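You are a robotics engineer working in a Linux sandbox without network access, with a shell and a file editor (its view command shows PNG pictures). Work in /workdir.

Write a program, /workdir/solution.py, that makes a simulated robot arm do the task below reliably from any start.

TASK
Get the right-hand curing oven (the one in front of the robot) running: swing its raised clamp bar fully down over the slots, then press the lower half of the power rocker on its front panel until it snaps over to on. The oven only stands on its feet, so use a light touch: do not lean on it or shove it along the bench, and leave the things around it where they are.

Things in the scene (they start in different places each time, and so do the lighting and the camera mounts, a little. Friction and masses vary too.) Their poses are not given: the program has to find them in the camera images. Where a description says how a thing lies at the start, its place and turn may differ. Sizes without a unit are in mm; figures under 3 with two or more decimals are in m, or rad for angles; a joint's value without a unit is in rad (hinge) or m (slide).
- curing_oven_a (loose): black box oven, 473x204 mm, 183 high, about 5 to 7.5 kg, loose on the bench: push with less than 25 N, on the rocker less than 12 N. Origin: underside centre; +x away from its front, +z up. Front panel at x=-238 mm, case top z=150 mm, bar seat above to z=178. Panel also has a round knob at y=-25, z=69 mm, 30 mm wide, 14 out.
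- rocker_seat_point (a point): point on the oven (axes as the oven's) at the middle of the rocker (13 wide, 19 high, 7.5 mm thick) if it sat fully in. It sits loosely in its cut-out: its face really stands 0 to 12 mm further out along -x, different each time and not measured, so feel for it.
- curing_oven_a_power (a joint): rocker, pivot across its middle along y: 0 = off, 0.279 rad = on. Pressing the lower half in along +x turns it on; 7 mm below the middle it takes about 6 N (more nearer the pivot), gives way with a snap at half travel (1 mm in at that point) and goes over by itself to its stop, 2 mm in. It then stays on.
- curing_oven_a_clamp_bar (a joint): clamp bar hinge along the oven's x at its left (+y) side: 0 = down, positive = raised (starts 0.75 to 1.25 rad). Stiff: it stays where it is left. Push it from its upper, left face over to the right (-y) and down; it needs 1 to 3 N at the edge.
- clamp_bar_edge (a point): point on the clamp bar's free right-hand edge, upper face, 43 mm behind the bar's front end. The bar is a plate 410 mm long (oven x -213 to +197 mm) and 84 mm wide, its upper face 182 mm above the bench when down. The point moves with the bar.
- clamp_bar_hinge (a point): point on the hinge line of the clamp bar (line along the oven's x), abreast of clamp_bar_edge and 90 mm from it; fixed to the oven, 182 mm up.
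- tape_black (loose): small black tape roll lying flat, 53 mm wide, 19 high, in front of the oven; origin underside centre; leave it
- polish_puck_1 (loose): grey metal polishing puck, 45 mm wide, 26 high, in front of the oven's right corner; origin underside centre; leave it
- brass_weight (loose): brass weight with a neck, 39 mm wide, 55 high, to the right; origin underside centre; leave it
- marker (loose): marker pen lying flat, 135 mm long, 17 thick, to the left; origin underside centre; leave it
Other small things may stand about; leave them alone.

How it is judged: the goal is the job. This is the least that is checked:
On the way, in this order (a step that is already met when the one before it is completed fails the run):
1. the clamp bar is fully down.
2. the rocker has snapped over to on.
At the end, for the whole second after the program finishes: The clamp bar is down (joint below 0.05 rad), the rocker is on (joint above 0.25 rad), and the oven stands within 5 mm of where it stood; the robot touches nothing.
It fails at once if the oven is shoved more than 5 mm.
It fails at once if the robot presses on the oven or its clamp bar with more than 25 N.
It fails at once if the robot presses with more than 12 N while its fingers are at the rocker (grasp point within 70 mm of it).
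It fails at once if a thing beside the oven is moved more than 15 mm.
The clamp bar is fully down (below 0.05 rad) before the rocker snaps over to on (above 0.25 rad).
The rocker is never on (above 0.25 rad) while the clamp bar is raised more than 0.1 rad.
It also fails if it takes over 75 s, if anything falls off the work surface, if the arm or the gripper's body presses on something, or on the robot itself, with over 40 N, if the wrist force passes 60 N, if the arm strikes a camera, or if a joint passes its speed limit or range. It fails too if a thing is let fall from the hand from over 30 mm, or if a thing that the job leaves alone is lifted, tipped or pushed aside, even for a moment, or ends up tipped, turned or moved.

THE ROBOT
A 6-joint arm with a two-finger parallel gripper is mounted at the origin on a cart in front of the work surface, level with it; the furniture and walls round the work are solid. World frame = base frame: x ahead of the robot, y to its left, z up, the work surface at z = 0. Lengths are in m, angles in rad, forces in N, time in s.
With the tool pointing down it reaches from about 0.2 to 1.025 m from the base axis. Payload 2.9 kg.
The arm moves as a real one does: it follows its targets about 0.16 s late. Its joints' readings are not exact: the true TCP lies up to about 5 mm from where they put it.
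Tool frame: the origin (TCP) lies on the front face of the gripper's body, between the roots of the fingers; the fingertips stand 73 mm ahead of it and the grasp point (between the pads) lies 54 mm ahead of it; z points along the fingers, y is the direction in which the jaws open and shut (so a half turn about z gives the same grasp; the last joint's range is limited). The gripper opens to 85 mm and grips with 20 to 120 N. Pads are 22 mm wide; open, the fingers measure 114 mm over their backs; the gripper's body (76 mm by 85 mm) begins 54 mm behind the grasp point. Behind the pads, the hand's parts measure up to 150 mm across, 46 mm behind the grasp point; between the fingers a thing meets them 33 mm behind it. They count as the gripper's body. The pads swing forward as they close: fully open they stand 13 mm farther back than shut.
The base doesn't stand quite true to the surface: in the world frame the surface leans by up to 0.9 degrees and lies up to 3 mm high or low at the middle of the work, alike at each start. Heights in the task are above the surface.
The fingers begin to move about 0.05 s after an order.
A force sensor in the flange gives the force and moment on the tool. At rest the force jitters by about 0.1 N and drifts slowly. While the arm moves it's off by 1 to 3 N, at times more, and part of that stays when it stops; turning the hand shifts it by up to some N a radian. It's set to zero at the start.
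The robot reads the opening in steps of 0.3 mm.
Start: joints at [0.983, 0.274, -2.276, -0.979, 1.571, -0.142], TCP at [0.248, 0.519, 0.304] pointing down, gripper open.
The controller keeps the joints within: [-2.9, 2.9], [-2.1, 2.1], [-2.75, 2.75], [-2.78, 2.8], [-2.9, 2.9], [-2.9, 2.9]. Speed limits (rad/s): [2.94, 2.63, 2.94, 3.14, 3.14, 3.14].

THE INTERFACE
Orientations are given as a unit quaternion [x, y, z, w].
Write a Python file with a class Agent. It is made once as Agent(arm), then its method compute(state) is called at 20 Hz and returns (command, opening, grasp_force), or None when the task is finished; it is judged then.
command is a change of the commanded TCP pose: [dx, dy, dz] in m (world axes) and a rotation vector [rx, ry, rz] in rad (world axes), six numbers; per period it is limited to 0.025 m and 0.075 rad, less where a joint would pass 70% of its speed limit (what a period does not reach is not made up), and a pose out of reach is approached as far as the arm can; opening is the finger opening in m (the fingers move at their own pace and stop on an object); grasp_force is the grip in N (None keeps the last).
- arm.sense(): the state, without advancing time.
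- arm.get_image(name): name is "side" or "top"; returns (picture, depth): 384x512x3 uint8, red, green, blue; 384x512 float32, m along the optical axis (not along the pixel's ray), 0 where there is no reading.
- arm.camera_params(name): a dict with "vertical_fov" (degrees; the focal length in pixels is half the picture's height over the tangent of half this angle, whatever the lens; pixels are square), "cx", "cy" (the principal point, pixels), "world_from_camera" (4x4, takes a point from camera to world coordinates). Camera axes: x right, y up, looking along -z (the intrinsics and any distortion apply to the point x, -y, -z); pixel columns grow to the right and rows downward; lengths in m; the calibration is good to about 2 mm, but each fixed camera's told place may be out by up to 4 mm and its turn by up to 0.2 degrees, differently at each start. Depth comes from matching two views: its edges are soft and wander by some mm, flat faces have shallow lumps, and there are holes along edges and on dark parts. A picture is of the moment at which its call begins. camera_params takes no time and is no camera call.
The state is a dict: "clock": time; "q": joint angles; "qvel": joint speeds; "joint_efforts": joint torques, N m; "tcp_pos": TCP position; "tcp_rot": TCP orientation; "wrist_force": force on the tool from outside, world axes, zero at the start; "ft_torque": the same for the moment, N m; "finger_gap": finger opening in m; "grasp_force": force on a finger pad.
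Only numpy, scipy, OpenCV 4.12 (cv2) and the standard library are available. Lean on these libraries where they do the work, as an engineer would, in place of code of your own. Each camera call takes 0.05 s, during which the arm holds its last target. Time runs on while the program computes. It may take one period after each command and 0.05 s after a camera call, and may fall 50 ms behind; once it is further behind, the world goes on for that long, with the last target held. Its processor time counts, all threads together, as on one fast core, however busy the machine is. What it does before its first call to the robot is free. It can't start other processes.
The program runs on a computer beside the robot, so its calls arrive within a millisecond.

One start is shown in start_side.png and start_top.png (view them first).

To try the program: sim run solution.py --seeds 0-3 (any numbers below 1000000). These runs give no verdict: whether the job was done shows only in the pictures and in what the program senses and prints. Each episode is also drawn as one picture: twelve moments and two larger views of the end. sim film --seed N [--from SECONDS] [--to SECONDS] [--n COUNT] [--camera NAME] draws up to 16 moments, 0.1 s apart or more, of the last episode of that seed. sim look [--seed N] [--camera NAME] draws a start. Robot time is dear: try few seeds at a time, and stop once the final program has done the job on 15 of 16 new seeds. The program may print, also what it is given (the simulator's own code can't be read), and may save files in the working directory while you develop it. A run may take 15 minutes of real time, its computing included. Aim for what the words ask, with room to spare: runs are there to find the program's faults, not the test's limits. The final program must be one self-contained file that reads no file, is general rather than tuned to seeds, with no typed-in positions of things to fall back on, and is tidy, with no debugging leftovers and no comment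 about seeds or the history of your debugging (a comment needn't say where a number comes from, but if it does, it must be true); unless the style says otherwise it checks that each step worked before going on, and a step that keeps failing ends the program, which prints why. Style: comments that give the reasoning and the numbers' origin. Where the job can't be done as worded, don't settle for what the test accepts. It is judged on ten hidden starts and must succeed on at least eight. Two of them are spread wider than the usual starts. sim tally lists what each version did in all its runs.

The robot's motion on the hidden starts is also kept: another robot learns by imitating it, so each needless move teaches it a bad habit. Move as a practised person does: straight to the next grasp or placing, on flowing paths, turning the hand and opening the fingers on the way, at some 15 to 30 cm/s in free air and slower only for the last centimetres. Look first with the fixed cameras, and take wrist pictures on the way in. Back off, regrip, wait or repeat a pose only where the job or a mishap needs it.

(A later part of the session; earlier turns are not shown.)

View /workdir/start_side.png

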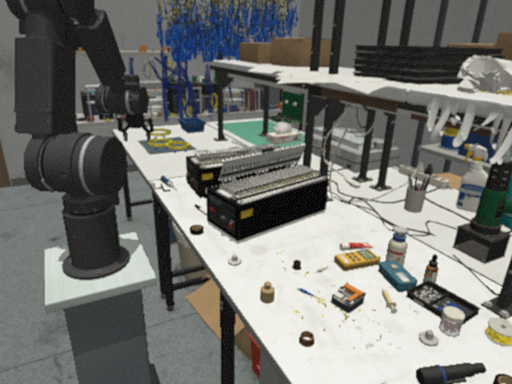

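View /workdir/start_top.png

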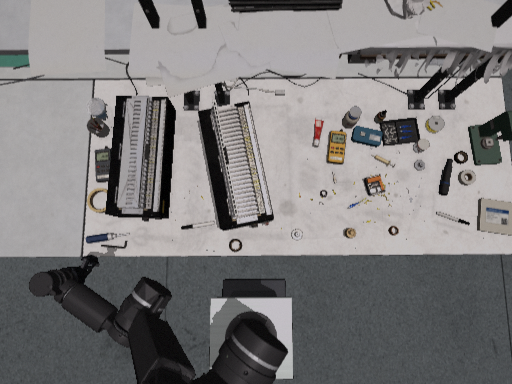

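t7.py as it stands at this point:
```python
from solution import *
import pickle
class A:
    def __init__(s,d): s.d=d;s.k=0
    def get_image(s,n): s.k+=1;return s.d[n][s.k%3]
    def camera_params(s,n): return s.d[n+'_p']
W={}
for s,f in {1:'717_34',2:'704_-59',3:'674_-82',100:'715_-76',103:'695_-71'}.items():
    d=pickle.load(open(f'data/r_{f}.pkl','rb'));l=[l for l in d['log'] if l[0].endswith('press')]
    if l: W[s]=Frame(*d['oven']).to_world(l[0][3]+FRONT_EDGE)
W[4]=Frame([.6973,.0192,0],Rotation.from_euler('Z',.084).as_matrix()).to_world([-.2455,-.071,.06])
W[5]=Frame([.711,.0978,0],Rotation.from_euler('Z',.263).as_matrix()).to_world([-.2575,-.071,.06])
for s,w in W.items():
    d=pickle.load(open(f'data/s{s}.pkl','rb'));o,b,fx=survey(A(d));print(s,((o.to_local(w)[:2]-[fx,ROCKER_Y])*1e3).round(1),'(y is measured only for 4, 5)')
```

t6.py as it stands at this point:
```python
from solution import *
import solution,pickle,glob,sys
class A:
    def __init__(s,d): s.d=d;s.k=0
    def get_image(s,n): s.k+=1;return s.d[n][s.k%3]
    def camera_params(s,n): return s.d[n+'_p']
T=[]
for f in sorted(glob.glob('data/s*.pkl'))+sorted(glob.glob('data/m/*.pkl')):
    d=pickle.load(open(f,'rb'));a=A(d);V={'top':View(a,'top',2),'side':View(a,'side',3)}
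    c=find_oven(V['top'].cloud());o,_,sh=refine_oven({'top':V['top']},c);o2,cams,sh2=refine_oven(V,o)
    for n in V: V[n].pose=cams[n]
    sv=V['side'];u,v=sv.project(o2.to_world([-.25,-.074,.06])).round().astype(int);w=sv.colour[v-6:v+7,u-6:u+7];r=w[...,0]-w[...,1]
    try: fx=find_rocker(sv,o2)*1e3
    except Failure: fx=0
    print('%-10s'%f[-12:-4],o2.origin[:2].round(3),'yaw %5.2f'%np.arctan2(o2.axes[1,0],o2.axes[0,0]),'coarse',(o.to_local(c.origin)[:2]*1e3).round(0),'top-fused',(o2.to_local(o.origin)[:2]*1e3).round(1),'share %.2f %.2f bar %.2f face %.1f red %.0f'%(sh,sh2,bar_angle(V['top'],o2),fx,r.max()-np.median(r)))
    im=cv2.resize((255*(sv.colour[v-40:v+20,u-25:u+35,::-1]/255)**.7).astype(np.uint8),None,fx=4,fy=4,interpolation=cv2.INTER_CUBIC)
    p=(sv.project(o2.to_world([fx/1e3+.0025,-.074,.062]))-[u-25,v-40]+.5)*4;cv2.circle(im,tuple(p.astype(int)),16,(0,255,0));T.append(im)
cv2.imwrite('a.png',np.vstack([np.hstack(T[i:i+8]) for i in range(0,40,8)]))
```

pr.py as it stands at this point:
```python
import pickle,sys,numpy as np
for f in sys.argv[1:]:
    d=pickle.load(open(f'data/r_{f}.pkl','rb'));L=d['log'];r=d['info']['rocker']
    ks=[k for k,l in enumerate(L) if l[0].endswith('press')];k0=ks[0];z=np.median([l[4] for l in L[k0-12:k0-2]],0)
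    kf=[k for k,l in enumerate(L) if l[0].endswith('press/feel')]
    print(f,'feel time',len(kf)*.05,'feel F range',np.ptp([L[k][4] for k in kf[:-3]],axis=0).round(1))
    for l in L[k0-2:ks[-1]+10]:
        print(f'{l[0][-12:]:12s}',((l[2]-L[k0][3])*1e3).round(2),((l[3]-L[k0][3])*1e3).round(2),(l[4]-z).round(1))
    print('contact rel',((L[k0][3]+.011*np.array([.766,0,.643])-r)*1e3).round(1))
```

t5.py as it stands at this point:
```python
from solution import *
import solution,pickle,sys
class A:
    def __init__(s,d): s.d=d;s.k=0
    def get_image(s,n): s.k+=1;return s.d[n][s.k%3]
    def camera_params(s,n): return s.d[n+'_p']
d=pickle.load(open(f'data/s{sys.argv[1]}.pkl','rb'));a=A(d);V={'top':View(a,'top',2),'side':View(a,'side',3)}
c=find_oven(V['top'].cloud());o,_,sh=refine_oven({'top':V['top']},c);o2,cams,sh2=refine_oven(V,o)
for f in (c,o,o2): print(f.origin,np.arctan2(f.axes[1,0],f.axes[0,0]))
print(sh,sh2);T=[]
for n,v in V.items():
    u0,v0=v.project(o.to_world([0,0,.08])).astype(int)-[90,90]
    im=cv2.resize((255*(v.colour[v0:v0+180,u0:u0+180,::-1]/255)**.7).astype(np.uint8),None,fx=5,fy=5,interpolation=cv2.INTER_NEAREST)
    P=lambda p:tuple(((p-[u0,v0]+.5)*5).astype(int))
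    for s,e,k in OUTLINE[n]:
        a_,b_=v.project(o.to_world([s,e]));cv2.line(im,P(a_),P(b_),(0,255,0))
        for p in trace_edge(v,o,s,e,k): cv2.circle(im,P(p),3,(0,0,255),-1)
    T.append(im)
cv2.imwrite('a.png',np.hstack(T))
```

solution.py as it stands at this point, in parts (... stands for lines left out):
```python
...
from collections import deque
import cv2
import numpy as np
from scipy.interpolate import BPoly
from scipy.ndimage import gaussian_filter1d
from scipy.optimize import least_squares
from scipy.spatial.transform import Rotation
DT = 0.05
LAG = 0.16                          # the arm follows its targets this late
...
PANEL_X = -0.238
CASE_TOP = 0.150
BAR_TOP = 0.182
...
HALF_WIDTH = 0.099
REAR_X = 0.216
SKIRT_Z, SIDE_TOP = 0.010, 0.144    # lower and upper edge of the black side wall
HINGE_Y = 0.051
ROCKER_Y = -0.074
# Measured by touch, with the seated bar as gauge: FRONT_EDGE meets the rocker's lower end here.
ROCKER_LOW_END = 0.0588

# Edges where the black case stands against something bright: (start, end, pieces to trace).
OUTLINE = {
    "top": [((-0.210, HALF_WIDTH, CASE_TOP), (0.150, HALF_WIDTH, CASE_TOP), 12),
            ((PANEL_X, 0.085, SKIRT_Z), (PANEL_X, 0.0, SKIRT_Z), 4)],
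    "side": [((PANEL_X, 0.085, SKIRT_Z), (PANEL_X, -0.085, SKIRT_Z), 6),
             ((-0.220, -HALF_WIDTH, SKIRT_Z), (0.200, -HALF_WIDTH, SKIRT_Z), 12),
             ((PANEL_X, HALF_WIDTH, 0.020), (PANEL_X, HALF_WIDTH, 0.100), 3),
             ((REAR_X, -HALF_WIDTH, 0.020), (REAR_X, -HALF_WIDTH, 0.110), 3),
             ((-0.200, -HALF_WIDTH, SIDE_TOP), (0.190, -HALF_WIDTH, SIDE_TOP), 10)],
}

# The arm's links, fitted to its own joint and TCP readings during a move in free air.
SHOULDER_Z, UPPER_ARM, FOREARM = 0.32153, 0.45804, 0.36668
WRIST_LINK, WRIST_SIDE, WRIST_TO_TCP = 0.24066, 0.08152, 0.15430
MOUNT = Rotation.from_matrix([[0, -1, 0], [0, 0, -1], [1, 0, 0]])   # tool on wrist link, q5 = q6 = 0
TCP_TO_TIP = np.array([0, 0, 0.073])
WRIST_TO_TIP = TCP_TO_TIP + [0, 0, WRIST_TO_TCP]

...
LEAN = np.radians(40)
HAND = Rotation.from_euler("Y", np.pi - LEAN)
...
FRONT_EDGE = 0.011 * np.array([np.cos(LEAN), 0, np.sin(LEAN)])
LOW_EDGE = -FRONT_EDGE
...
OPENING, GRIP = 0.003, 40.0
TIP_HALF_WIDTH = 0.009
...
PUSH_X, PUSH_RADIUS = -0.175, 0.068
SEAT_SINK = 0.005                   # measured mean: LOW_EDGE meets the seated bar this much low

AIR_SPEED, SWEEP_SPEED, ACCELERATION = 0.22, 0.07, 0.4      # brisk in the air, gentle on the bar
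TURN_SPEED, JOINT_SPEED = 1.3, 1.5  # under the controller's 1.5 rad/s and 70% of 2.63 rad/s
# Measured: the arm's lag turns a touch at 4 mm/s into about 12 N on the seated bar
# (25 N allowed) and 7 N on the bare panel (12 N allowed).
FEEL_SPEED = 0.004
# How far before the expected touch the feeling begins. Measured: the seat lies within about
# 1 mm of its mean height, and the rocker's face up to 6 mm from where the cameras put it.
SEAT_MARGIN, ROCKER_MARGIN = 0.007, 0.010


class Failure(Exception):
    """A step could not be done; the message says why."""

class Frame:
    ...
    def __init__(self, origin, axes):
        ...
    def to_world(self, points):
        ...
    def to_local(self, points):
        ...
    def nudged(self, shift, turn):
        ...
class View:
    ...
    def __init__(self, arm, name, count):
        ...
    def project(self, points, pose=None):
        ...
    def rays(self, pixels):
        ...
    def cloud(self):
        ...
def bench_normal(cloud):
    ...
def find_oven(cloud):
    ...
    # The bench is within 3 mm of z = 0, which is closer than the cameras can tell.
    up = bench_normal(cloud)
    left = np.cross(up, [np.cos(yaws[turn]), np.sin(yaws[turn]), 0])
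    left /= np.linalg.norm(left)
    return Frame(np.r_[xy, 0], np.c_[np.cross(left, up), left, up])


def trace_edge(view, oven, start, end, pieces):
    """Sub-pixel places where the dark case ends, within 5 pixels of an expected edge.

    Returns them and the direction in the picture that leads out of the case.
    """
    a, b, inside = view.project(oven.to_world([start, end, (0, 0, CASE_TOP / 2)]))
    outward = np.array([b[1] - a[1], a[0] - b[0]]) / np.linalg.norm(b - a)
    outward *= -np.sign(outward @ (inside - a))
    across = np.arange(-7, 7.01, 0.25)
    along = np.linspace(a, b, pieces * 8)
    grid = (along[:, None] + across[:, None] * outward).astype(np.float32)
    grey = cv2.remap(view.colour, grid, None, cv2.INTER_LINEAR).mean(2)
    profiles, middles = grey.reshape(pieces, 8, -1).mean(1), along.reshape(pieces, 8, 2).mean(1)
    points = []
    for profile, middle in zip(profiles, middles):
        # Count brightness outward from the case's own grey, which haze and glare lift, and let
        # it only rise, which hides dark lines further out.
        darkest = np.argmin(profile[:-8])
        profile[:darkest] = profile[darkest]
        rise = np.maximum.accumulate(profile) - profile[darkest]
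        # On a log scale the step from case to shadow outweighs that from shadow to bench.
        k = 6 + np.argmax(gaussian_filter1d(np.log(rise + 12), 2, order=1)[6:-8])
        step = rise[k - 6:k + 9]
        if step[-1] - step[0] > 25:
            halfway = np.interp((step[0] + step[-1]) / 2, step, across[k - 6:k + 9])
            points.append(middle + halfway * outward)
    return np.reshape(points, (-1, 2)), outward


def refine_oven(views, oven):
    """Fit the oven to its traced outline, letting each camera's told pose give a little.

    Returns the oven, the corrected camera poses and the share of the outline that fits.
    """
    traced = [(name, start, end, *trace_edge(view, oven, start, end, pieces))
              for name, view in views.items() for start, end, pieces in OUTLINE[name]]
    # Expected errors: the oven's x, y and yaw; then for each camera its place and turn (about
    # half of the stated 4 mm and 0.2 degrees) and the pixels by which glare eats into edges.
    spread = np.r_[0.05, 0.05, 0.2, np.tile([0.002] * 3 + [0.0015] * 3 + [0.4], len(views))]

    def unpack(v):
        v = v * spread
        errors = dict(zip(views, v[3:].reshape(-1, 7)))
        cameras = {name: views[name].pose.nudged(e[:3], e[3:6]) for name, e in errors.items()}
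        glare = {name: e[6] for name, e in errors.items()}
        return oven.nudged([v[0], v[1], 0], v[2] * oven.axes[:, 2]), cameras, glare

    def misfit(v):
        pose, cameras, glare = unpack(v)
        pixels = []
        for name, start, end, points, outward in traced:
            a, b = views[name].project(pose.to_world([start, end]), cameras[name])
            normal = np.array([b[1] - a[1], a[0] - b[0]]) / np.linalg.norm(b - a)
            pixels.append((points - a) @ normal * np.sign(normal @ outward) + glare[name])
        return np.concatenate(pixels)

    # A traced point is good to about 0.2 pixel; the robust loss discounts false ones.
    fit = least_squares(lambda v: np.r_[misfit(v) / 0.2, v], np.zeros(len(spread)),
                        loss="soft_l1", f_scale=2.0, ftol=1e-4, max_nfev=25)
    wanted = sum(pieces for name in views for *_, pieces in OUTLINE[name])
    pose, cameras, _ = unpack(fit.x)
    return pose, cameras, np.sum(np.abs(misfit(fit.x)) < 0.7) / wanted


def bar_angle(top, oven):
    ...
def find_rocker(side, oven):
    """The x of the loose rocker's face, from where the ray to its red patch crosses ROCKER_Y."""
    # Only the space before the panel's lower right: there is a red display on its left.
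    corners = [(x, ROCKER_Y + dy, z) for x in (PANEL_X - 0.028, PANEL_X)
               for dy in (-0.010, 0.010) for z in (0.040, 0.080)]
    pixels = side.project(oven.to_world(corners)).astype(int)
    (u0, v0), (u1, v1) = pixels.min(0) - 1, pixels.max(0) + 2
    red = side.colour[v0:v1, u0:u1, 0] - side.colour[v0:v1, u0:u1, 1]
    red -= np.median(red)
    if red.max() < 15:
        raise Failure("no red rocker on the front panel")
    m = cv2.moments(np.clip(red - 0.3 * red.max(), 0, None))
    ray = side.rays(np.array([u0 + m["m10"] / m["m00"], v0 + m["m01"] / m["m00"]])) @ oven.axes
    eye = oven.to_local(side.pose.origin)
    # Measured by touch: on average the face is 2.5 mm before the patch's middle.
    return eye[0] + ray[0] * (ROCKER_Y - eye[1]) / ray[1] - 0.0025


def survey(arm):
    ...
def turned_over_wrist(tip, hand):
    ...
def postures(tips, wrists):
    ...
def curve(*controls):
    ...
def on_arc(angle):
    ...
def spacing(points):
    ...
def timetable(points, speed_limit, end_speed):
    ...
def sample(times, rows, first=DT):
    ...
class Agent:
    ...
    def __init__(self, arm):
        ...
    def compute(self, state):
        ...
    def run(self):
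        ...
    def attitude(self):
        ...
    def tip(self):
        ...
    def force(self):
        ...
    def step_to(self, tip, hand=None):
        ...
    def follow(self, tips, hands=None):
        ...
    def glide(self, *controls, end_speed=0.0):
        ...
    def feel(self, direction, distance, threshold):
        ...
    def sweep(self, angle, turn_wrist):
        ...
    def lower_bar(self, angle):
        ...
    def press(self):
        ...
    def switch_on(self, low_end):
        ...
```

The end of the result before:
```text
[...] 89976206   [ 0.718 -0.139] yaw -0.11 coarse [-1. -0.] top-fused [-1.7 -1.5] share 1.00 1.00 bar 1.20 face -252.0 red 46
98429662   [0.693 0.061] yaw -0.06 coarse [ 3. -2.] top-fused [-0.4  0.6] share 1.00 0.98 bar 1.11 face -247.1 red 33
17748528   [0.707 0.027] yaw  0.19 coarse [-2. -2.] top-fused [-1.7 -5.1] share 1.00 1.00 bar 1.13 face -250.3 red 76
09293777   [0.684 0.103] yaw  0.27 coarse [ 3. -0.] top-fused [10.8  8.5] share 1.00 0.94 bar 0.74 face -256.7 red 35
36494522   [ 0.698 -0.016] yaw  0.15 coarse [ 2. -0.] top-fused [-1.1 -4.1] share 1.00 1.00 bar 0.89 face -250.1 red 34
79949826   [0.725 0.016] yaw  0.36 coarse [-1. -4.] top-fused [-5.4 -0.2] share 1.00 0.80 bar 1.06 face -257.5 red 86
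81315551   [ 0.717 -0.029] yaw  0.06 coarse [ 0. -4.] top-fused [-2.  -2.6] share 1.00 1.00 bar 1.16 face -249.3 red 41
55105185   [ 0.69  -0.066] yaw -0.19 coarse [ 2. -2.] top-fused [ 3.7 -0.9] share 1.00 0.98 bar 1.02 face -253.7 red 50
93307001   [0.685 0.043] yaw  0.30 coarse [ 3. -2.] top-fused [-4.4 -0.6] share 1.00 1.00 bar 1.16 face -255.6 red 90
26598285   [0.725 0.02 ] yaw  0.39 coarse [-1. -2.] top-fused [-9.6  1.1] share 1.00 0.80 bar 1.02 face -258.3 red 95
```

```bash
cd /workdir; sed -i 's/trace_edge(v,o,s,e,k):/trace_edge(v,o,s,e,k)[0]:/' t5.py; cp data/m/*26598285.pkl data/sA.pkl; python3 t5.py A; cp a.png b.png; cp data/m/*09293777.pkl data/sA.pkl; python3 t5.py A; rm data/sA.pkl; python3 -c "
import cv2,numpy as np;cv2.imwrite('a.png',np.vstack([cv2.imread('b.png'),cv2.imread('a.png')]))"
```

View /workdir/a.png

```text
[0.715 0.015 0.   ] 0.3839201708782067
[0.71560204 0.01747037 0.        ] 0.3876072137784777
[0.72487041 0.02007428 0.        ] 0.39026751677088956
1.0 0.8
[0.695 0.115 0.   ] 0.27920844435217934
[0.69255055 0.11446202 0.        ] 0.2811893929355335
[0.68440963 0.10332561 0.        ] 0.2722733406410601
1.0 0.94
```

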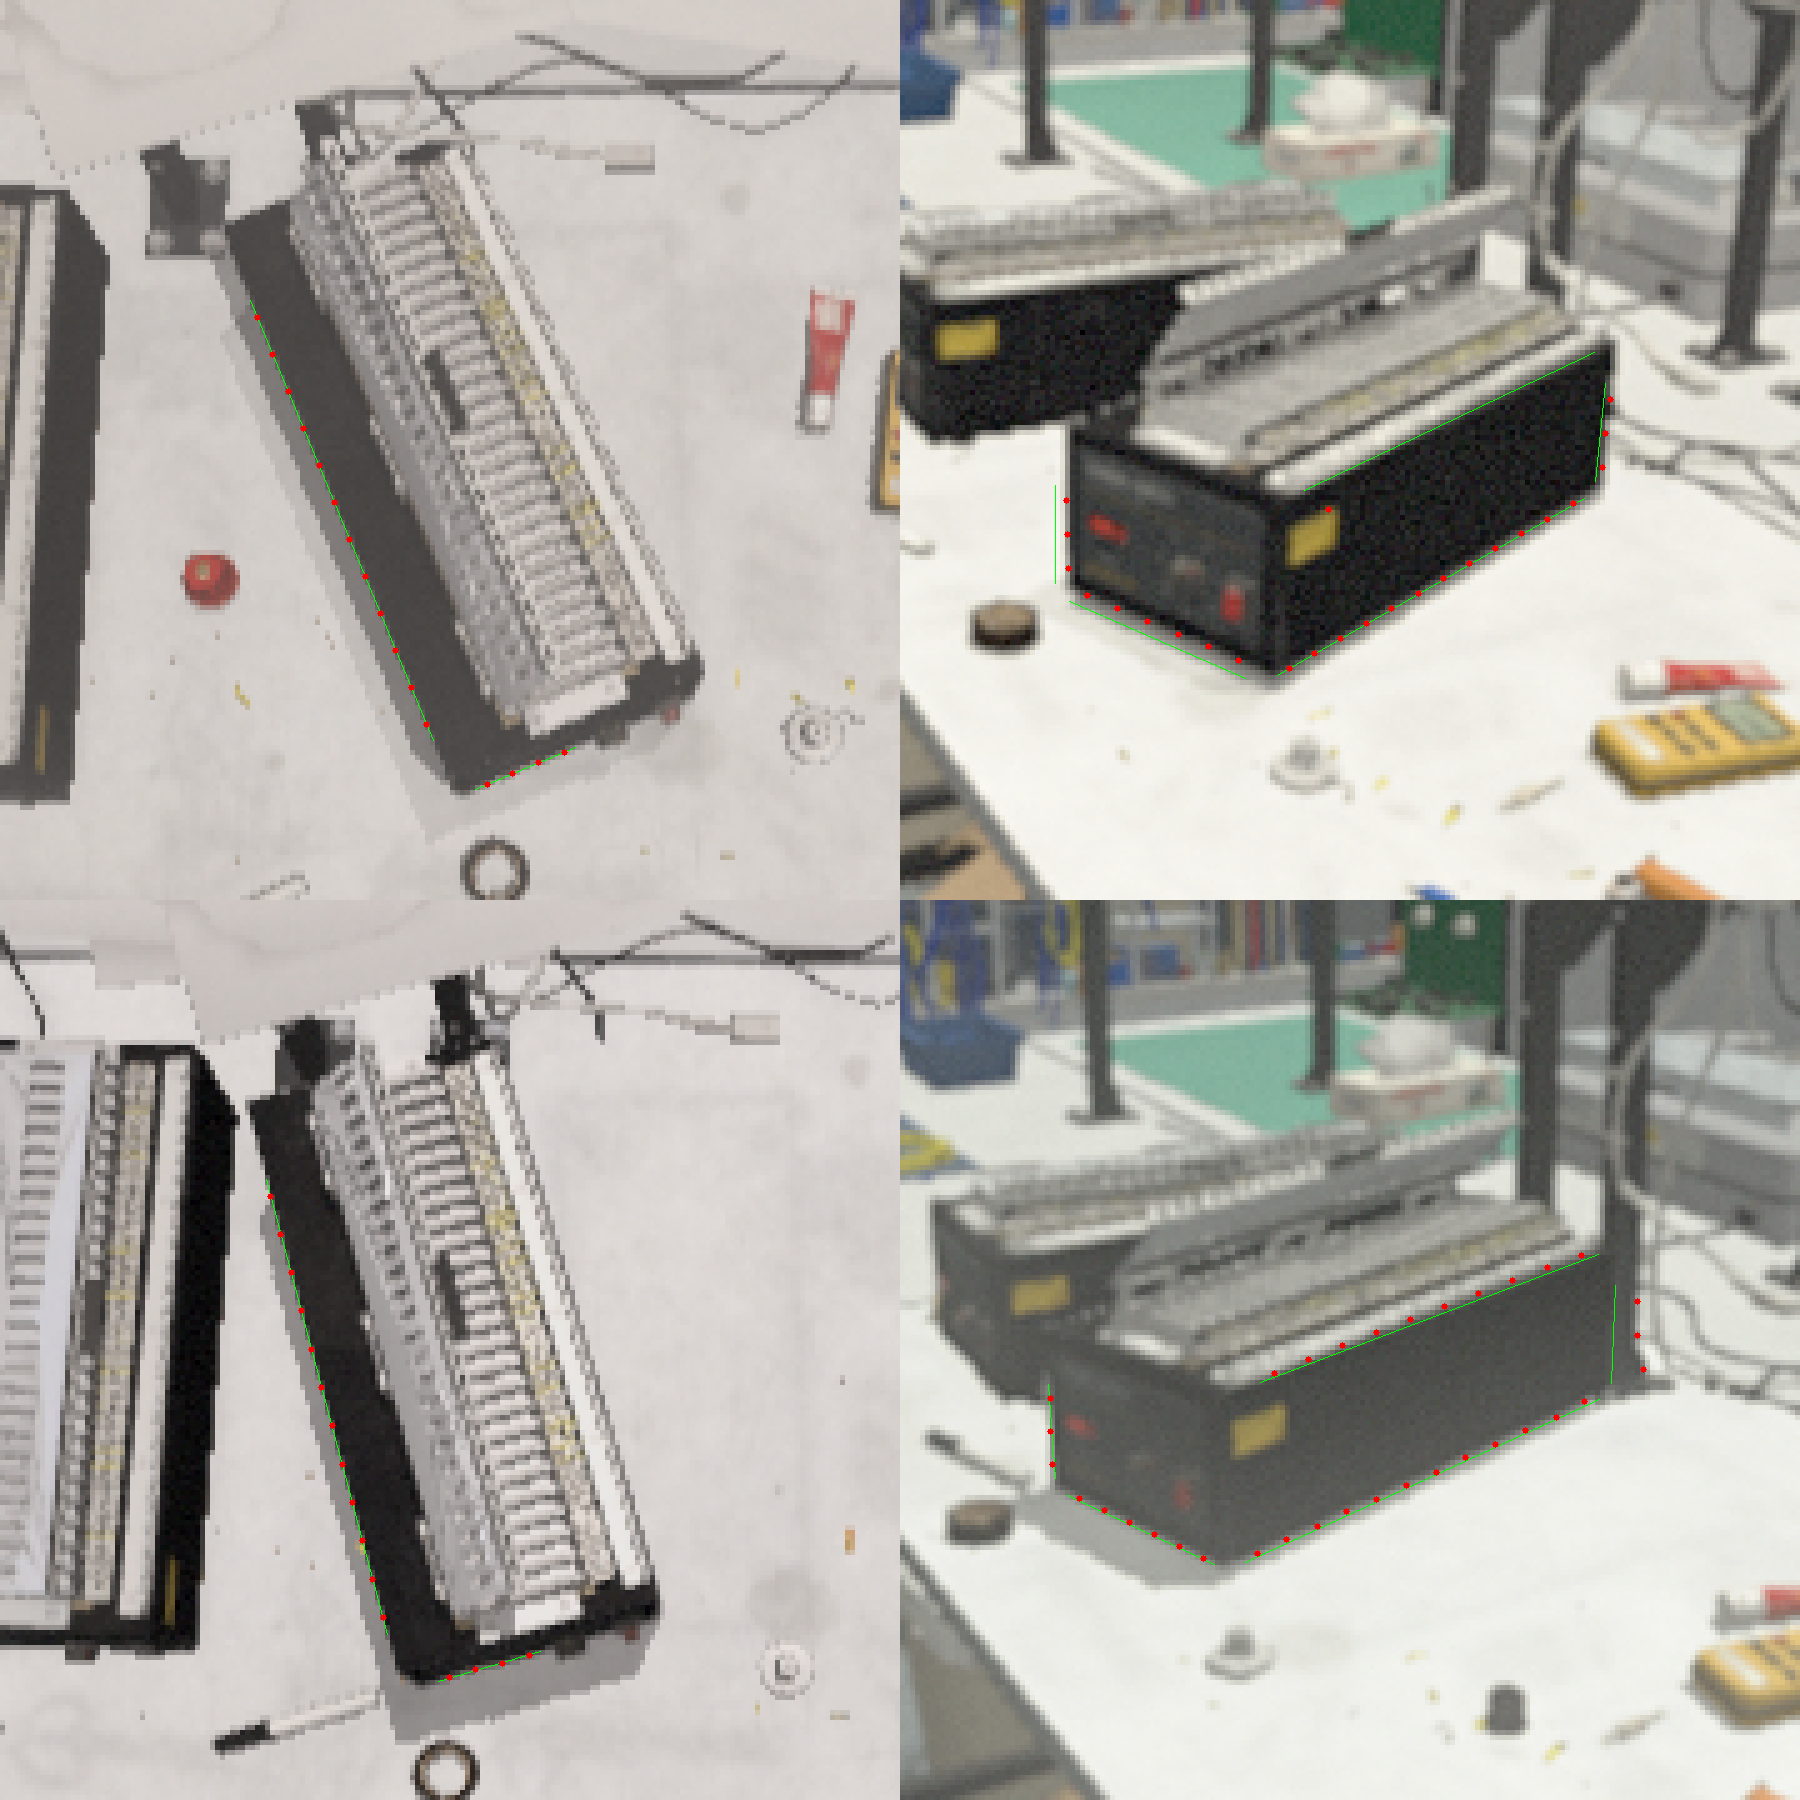

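```bash
cd /workdir; python3 - <<'E'
s=open('solution.py').read()
def rep(a,b):
    global s
    assert s.count(a)==1,a
    s=s.replace(a,b)
a=s.index("# Edges where the black");b=s.index("# The arm's links")
s=s[:a]+'''# Edges where the black case stands against something bright (not the rear one, which can merge
# with dark posts): start, end, a direction into the case, and the number of pieces to trace.
OUTLINE = {
    "top": [((-0.210, HALF_WIDTH, CASE_TOP), (0.150, HALF_WIDTH, CASE_TOP), (0, -1, 0), 12),
            ((PANEL_X, 0.085, SKIRT_Z), (PANEL_X, 0.0, SKIRT_Z), (1, 0, 0), 4)],
    "side": [((PANEL_X, 0.085, SKIRT_Z), (PANEL_X, -0.085, SKIRT_Z), (1, 0, 0), 6),
             ((PANEL_X, HALF_WIDTH, 0.020), (PANEL_X, HALF_WIDTH, 0.100), (1, 0, 0), 3),
             ((-0.220, -HALF_WIDTH, SKIRT_Z), (0.200, -HALF_WIDTH, SKIRT_Z), (0, 0, 1), 12),
             ((-0.200, -HALF_WIDTH, SIDE_TOP), (0.190, -HALF_WIDTH, SIDE_TOP), (0, 0, -1), 10)],
}

'''+s[b:]
rep("def trace_edge(view, oven, start, end, pieces):","def trace_edge(view, oven, start, end, inward, pieces):")
rep("[start, end, (0, 0, CASE_TOP / 2)]","[start, end, start + 0.02 * np.array(inward)]")
rep('''*trace_edge(view, oven, start, end, pieces))
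              for name, view in views.items() for start, end, pieces in OUTLINE[name]]''','''*trace_edge(view, oven, start, end, inward, pieces))
              for name, view in views.items() for start, end, inward, pieces in OUTLINE[name]]''')
open('solution.py','w').write(s)
E
python3 t7.py; python3 t6.py | cut -c1-130
```

```text
1 [-0.2  1.9] (y is measured only for 4, 5)
2 [-0.9  1.4] (y is measured only for 4, 5)
3 [1.9 4.2] (y is measured only for 4, 5)
100 [1.  5.6] (y is measured only for 4, 5)
103 [ 4.1 -3.6] (y is measured only for 4, 5)
4 [4.4 1.8] (y is measured only for 4, 5)
5 [0.9 2.8] (y is measured only for 4, 5)
data/s0    [0.685 0.034] yaw  0.24 coarse [-0.  2.] top-fused [ 0.7 -1. ] share 1.00 1.00 bar 1.18 face -257.9 red 80
data/s1    [0.716 0.032] yaw  0.21 coarse [-2. -4.] top-fused [-4.3  3.4] share 1.00 1.00 bar 0.98 face -252.6 red 76
ata/s100   [ 0.711 -0.081] yaw -0.22 coarse [1. 3.] top-fused [ 2.2 -2.1] share 1.00 1.00 bar 1.27 face -251.3 red 41
ata/s102   [ 0.7   -0.017] yaw  0.07 coarse [4. 0.] top-fused [1.3 1.4] share 1.00 1.00 bar 0.83 face -252.8 red 38
ata/s103   [ 0.697 -0.067] yaw  0.07 coarse [3. 1.] top-fused [ 0.2 -3.7] share 1.00 1.00 bar 1.23 face -250.3 red 40
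data/s2    [ 0.702 -0.061] yaw  0.09 coarse [ 2. -1.] top-fused [ 0.1 -3.2] share 1.00 1.00 bar 1.04 face -255.4 red 72
ata/s210   [ 0.69  -0.104] yaw -0.11 coarse [4. 1.] top-fused [ 1.9 -6.1] share 1.00 0.98 bar 0.77 face -252.1 red 32
data/s3    [ 0.672 -0.087] yaw -0.01 coarse [5. 2.] top-fused [-1.6 -0.4] share 1.00 1.00 bar 0.80 face -252.3 red 65
data/s4    [0.698 0.02 ] yaw  0.08 coarse [ 4. -0.] top-fused [-1.8  0.1] share 1.00 1.00 bar 1.27 face -251.3 red 49
data/s5    [0.71  0.097] yaw  0.26 coarse [ 0. -0.] top-fused [-1.  -1.8] share 1.00 1.00 bar 1.25 face -257.6 red 71
57854438   [ 0.697 -0.053] yaw  0.08 coarse [ 1. -0.] top-fused [ 2.2 -1.8] share 1.00 1.00 bar 0.80 face -250.9 red 78
05310655   [ 0.704 -0.091] yaw -0.18 coarse [-1.  3.] top-fused [-2.4 -2.5] share 1.00 1.00 bar 1.18 face -254.2 red 43
21784908   [ 0.682 -0.085] yaw  0.14 coarse [ 4. -2.] top-fused [-1.6 -3.2] share 1.00 1.00 bar 1.22 face -255.7 red 68
34400392   [ 0.719 -0.044] yaw  0.07 coarse [-2. -2.] top-fused [ 2. -4.] share 1.00 1.00 bar 1.22 face -250.2 red 44
91381005   [0.716 0.013] yaw -0.03 coarse [2. 1.] top-fused [-3.1  1.3] share 1.00 1.00 bar 0.87 face -255.5 red 43
40858951   [0.703 0.004] yaw  0.16 coarse [2. 1.] top-fused [ 0.3 -0.2] share 1.00 1.00 bar 1.25 face -257.9 red 44
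51441599   [ 0.711 -0.06 ] yaw  0.11 coarse [ 1. -3.] top-fused [-2.4  2.9] share 1.00 1.00 bar 0.80 face -254.9 red 69
59984155   [ 0.674 -0.079] yaw  0.17 coarse [ 2. -2.] top-fused [-1.   0.4] share 1.00 1.00 bar 1.08 face -251.3 red 83
39553730   [ 0.708 -0.024] yaw  0.17 coarse [-2.  1.] top-fused [-0.8 -1.1] share 1.00 1.00 bar 0.88 face -250.5 red 66
75748397   [ 0.719 -0.033] yaw  0.12 coarse [ 4. -2.] top-fused [-2.5  0.1] share 1.00 1.00 bar 0.92 face -253.2 red 74
94712331   [ 0.697 -0.063] yaw  0.18 coarse [-0. -4.] top-fused [ 2.2 -2.9] share 1.00 1.00 bar 0.89 face -255.1 red 91
07820900   [0.71  0.043] yaw  0.16 coarse [3. 2.] top-fused [ 2.1 -0.8] share 1.00 1.00 bar 0.85 face -255.4 red 44
46901133   [ 0.718 -0.058] yaw -0.12 coarse [ 1. -2.] top-fused [-3.2  0.2] share 1.00 1.00 bar 1.03 face -249.4 red 49
08963259   [0.696 0.006] yaw  0.03 coarse [-0.  0.] top-fused [-1.1 -1.7] share 1.00 1.00 bar 0.86 face -250.1 red 58
70044417   [0.686 0.072] yaw  0.19 coarse [ 3. -1.] top-fused [-4.4 -0.8] share 1.00 1.00 bar 1.29 face -258.5 red 70
40949762   [ 0.678 -0.068] yaw -0.09 coarse [ 0. -2.] top-fused [ 1.3 -0.7] share 1.00 1.00 bar 1.25 face -252.4 red 59
81443567   [ 0.714 -0.023] yaw  0.07 coarse [3. 3.] top-fused [-2.2 -0.1] share 1.00 1.00 bar 0.81 face -255.6 red 111
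23763911   [ 0.71  -0.032] yaw  0.21 coarse [ 1. -3.] top-fused [-1.5 -0.2] share 1.00 1.00 bar 0.84 face -252.4 red 73
92477412   [0.674 0.087] yaw  0.06 coarse [ 3. -1.] top-fused [-1.5 -1.7] share 1.00 0.98 bar 0.98 face -253.7 red 38
24841621   [ 0.672 -0.039] yaw -0.10 coarse [ 2. -1.] top-fused [-3.6 -1.1] share 1.00 1.00 bar 0.96 face -250.0 red 46
89976206   [ 0.718 -0.139] yaw -0.11 coarse [-1. -0.] top-fused [-1.3 -0.7] share 1.00 1.00 bar 1.21 face -252.0 red 46
98429662   [0.693 0.06 ] yaw -0.06 coarse [ 3. -2.] top-fused [-0.2  1.3] share 1.00 0.98 bar 1.11 face -247.1 red 33
17748528   [0.706 0.025] yaw  0.19 coarse [-2. -2.] top-fused [ 0.6 -2.5] share 1.00 1.00 bar 1.13 face -250.3 red 76
09293777   [0.693 0.116] yaw  0.28 coarse [ 3. -0.] top-fused [-0.6 -1.3] share 1.00 1.00 bar 0.76 face -257.1 red 35
36494522   [ 0.697 -0.017] yaw  0.15 coarse [ 2. -0.] top-fused [ 0.  -2.7] share 1.00 1.00 bar 0.89 face -250.1 red 34
79949826   [0.723 0.014] yaw  0.35 coarse [-1. -4.] top-fused [-2.6  1.2] share 1.00 1.00 bar 1.05 face -257.7 red 86
81315551   [ 0.715 -0.031] yaw  0.06 coarse [ 0. -4.] top-fused [-0.2 -0.1] share 1.00 1.00 bar 1.16 face -249.2 red 41
55105185   [ 0.691 -0.064] yaw -0.19 coarse [ 2. -2.] top-fused [ 3.2 -3.1] share 1.00 1.00 bar 1.01 face -253.7 red 50
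93307001   [0.684 0.041] yaw  0.30 coarse [ 3. -2.] top-fused [-2.6  0.8] share 1.00 1.00 bar 1.16 face -255.6 red 90
26598285   [0.721 0.016] yaw  0.39 coarse [-1. -2.] top-fused [-5.   3.4] share 1.00 1.00 bar 1.02 face -258.4 red 95
```

```bash
cd /workdir; python3 - <<'E'
s=open('solution.py').read()
def rep(a,b):
    global s
    assert s.count(a)==1,a
    s=s.replace(a,b)
rep("the face is 2.5 mm before the patch's middle.","the face is 1 mm before the patch's middle.")
rep("/ ray[1] - 0.0025","/ ray[1] - 0.001")
rep("and the rocker's face up to 6 mm from where the cameras put it.","and the rocker's face within 4 mm of where the cameras put it.")
open('solution.py','w').write(s)
E
cat solution.py logtail.py > dev.py; sim run dev.py --seeds 210,212,329 | tee out.txt; python3 pr.py $(grep -o 'r_[0-9]*_[-0-9]*' out.txt | cut -c3-) | grep -v glide | cut -c1-100
```

```text
seed 210: ran (15.1 s, 0.15 s of it while the program computed)
  peaks (forces smoothed over 0.04 s; joint_speed as a share of its limit): {'wrist_N': 10.96, 'joint_speed': 0.45}
  printed:
    Clamp bar seated, felt at z = 177.7 mm.
    Rocker snapped over at 4.5 N and stands at its stop.
    Done.
    r_690_-104 yaw -0.12 {'angle': np.float64(0.7648), 'h': np.float64(-0.0043), 'rocker': array([-0.2504, -0.074 ,  0.0545])}
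seed 212: ran (15.32 s, 0.12 s of it while the program computed)
  peaks (forces smoothed over 0.04 s; joint_speed as a share of its limit): {'wrist_N': 11.52, 'joint_speed': 0.46}
  printed:
    Clamp bar seated, felt at z = 178.6 mm.
    Rocker snapped over at 5.4 N and stands at its stop.
    Done.
    r_664_-126 yaw 0.02 {'angle': np.float64(0.8107), 'h': np.float64(-0.0034), 'rocker': array([-0.2493, -0.074 ,  0.0554])}
seed 329: ran (16.06 s, 0.16 s of it while the program computed)
  peaks (forces smoothed over 0.04 s; joint_speed as a share of its limit): {'wrist_N': 9.36, 'joint_speed': 0.48}
  printed:
    Clamp bar seated, felt at z = 176.3 mm.
    Rocker snapped over at 4.0 N and stands at its stop.
    Done.
    r_721_16 yaw 0.39 {'angle': np.float64(1.0203), 'h': np.float64(-0.0057), 'rocker': array([-0.2565, -0.074 ,  0.0531])}
seed 210 drawn, picture: /workdir/pics/film_78_210.png
seed 212 drawn, picture: /workdir/pics/film_78_212.png
seed 329 drawn, picture: /workdir/pics/film_78_329.png
3 run
690_-104 feel time 2.9000000000000004 feel F range [1.2 1.1 1.2]
n/press/feel [ 0.58 -0.06  0.03] [-0.24 -0.03  0.01] [-0.1  0.3 -0.3]
n/press/feel [ 0.78 -0.06  0.03] [-0.07 -0.03  0.02] [-1.2  0.2 -0.2]
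tch_on/press [ 0.78 -0.06  0.03] [0. 0. 0.] [-2.3  0.3  0.1]
tch_on/press [ 0.78 -0.06  0.03] [ 0.07  0.04 -0.02] [-3.5  0.   0.5]
tch_on/press [ 0.78 -0.06  0.03] [ 0.15  0.07 -0.05] [-4.5 -0.4  0.7]
tch_on/press [ 0.78 -0.06  0.03] [ 0.27  0.05 -0.06] [-4.2 -0.2  0.2]
tch_on/press [ 0.88 -0.06 -0.01] [ 0.38  0.04 -0.07] [-3.9 -0.  -0.7]
tch_on/press [ 0.96 -0.06 -0.04] [ 0.44  0.02 -0.07] [-3.9 -0.3 -1.3]
tch_on/press [ 1.05 -0.06 -0.08] [ 0.49  0.03 -0.06] [-3.8  0.  -1.5]
tch_on/press [ 1.14 -0.06 -0.12] [ 0.54  0.01 -0.06] [-4.1 -0.2 -1.7]
tch_on/press [ 1.22 -0.06 -0.15] [ 0.61  0.02 -0.07] [-4.  -0.3 -2.1]
tch_on/press [ 1.3  -0.06 -0.19] [ 0.74  0.02 -0.1 ] [-3.7 -0.4 -2.7]
tch_on/press [ 1.38 -0.06 -0.22] [ 0.87  0.02 -0.12] [-3.5 -0.2 -3. ]
tch_on/press [ 1.47 -0.06 -0.25] [ 1.01  0.02 -0.16] [-3.1 -0.3 -3.3]
tch_on/press [ 1.56 -0.06 -0.29] [ 1.17  0.   -0.18] [-2.3 -0.  -3.2]
tch_on/press [ 1.67 -0.06 -0.34] [ 1.32 -0.01 -0.2 ] [-1.4  0.1 -2. ]
tch_on/press [ 1.8  -0.06 -0.39] [ 1.51 -0.03 -0.19] [-0.2  0.3 -0. ]
tch_on/press [ 1.92 -0.06 -0.45] [ 1.72 -0.07 -0.17] [0.2 0.2 0.1]
tch_on/press [ 2.05 -0.06 -0.5 ] [ 1.89 -0.08 -0.17] [ 0.4  0.3 -0.1]
tch_on/press [ 2.17 -0.06 -0.55] [ 2.01 -0.05 -0.19] [ 0.3  0.1 -0.1]
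tch_on/press [ 2.3  -0.06 -0.6 ] [ 2.1  -0.02 -0.25] [0.3 0.1 0.2]
tch_on/press [ 2.42 -0.06 -0.66] [ 2.17  0.04 -0.34] [-0.   0.1  0.1]
tch_on/press [ 2.55 -0.06 -0.71] [ 2.27  0.09 -0.42] [-0.   0.3 -0.1]
tch_on/press [ 2.67 -0.06 -0.76] [ 2.32 -0.05 -0.54] [-0.1  0.3  0.6]
tch_on/press [ 2.8  -0.06 -0.81] [ 2.39 -0.15 -0.65] [-0.2  0.3  0.6]
contact rel [0.8 0.1 0.5]
664_-126 feel time 2.9000000000000004 feel F range [0.9 0.8 1.8]
n/press/feel [ 0.44  0.15 -0.07] [-0.32  0.01 -0.03] [-0.  -0.3  0. ]
n/press/feel [ 0.64  0.15 -0.07] [-0.12 -0.   -0.01] [-0.8 -0.2 -0.3]
tch_on/press [ 0.64  0.15 -0.07] [0. 0. 0.] [-2.4 -0.3 -0.3]
tch_on/press [ 0.64  0.15 -0.07] [0.11 0.01 0.01] [-3.6 -0.1 -0.3]
tch_on/press [ 0.64  0.15 -0.07] [0.22 0.01 0.02] [-5.1 -0.1 -0.4]
tch_on/press [ 0.64  0.15 -0.07] [0.31 0.01 0.02] [-5.5 -0.2 -0.7]
tch_on/press [ 0.72  0.15 -0.1 ] [0.39 0.02 0.03] [-4.8  0.2 -1.8]
tch_on/press [ 0.79  0.15 -0.13] [ 0.43 -0.    0.03] [-4.8  0.1 -2.2]
tch_on/press [ 0.86  0.15 -0.16] [ 0.47 -0.01  0.04] [-4.9  0.2 -2.4]
tch_on/press [ 0.92  0.15 -0.19] [ 0.51 -0.03  0.04] [-4.8  0.2 -2.7]
tch_on/press [ 0.99  0.15 -0.21] [ 0.57 -0.03  0.04] [-4.9  0.4 -2.9]
tch_on/press [ 1.08  0.15 -0.25] [ 0.62  0.03 -0.11] [-3.7 -0.6 -1.6]
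tch_on/press [ 1.18  0.15 -0.3 ] [ 0.69  0.08 -0.31] [-2.9 -0.7  0.1]
tch_on/press [ 1.3   0.15 -0.35] [ 0.78  0.09 -0.45] [-2.  -0.5  0.5]
tch_on/press [ 1.42  0.15 -0.4 ] [ 0.91  0.09 -0.51] [-2.  -0.4  0.5]
tch_on/press [ 1.55  0.15 -0.45] [ 1.03  0.09 -0.51] [-1.5 -0.5 -0.1]
tch_on/press [ 1.67  0.15 -0.5 ] [ 1.15  0.12 -0.5 ] [-1.3 -0.7 -0.8]
tch_on/press [ 1.8   0.15 -0.55] [ 1.27  0.15 -0.49] [-1.  -0.7 -1.2]
tch_on/press [ 1.92  0.15 -0.61] [ 1.41  0.19 -0.46] [-0.5 -0.  -0.9]
tch_on/press [ 2.05  0.15 -0.66] [ 1.55  0.23 -0.45] [-0.2 -0.1 -0. ]
tch_on/press [ 2.17  0.15 -0.71] [ 1.71  0.25 -0.42] [-0.1 -0.  -0.3]
tch_on/press [ 2.3   0.15 -0.76] [ 1.86  0.27 -0.4 ] [ 0.  -0.  -0.3]
tch_on/press [ 2.42  0.15 -0.82] [ 2.01  0.28 -0.38] [-0.   0.4 -0.2]
tch_on/press [ 2.55  0.15 -0.87] [ 2.17  0.26 -0.36] [ 0.   0.2 -0.1]
tch_on/press [ 2.67  0.15 -0.92] [ 2.31  0.27 -0.34] [-0.2  0.3 -0. ]
tch_on/press [ 2.8   0.15 -0.97] [ 2.45  0.27 -0.32] [-1.1  0.3 -0.2]
tch_on/press [ 2.92  0.15 -1.03] [ 2.44  0.23 -0.53] [-0.5  0.5  0.5]
tch_on/press [ 3.05  0.15 -1.08] [ 2.43  0.28 -0.82] [0.  0.3 0.3]
tch_on/press [ 3.17  0.15 -1.13] [ 2.5   0.39 -1.03] [-0.2  0.   0.3]
tch_on/press [ 3.3   0.15 -1.18] [ 2.6   0.45 -1.16] [-0.5  0.2  0.4]
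tch_on/press [ 3.42  0.15 -1.24] [ 2.72  0.48 -1.2 ] [-1.2 -0.2  0.6]
contact rel [ 1.  -0.2  0.6]
721_16 feel time 3.25 feel F range [1.3 0.8 1. ]
n/press/feel [ 0.49 -0.25  0.35] [-0.23 -0.12  0.24] [-0.1 -0.1 -0.1]
n/press/feel [ 0.69 -0.25  0.35] [-0.11 -0.02  0.06] [-1.4 -0.2  1.1]
tch_on/press [ 0.69 -0.25  0.35] [0. 0. 0.] [-2.8 -0.5  1.8]
tch_on/press [ 0.69 -0.25  0.35] [ 0.12 -0.01  0.02] [-4.  -0.4  1.8]
tch_on/press [ 0.69 -0.25  0.35] [ 0.26 -0.06  0.04] [-4.  -0.2  1. ]
tch_on/press [ 0.69 -0.25  0.35] [ 0.39 -0.05  0.05] [-3.5  0.1 -0.2]
tch_on/press [ 0.79 -0.25  0.31] [ 0.48 -0.06  0.05] [-3.3 -0.2 -0.7]
tch_on/press [ 0.89 -0.25  0.27] [ 0.52 -0.04  0.06] [-3.3 -0.4 -0.9]
tch_on/press [ 0.99 -0.25  0.23] [ 0.55 -0.04  0.07] [-3.6 -0.3 -1.1]
tch_on/press [ 1.08 -0.25  0.19] [ 0.59 -0.04  0.07] [-3.5 -0.4 -1.2]
tch_on/press [ 1.17 -0.25  0.15] [ 0.67 -0.04  0.08] [-3.6 -0.5 -2.1]
tch_on/press [ 1.25 -0.25  0.12] [ 0.78 -0.05  0.1 ] [-3.6 -0.4 -3. ]
tch_on/press [ 1.32 -0.25  0.09] [ 0.9  -0.05  0.12] [-3.3 -0.4 -3.7]
tch_on/press [ 1.39 -0.25  0.06] [ 1.03 -0.06  0.14] [-3.1 -0.4 -4.5]
tch_on/press [ 1.48 -0.25  0.02] [ 1.16 -0.06  0.17] [-2.6 -0.3 -3.2]
tch_on/press [ 1.6  -0.25 -0.03] [ 1.29 -0.08  0.2 ] [-1.3 -0.1 -1.8]
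tch_on/press [ 1.72 -0.25 -0.08] [ 1.45 -0.08  0.24] [ 0.2  0.2 -0.2]
tch_on/press [ 1.85 -0.25 -0.13] [ 1.6  -0.1   0.27] [ 0.1 -0.   0.1]
tch_on/press [ 1.97 -0.25 -0.18] [ 1.74 -0.11  0.3 ] [0.1 0.  0.1]
tch_on/press [ 2.1  -0.25 -0.24] [ 1.85 -0.11  0.32] [ 0.1 -0.1  0.2]
tch_on/press [ 2.22 -0.25 -0.29] [ 1.97 -0.1   0.34] [-0.1 -0.1  0.2]
tch_on/press [ 2.35 -0.25 -0.34] [ 2.1  -0.12  0.36] [-0.1 -0.1 -0.1]
contact rel [2.3 0.2 0.1]
```

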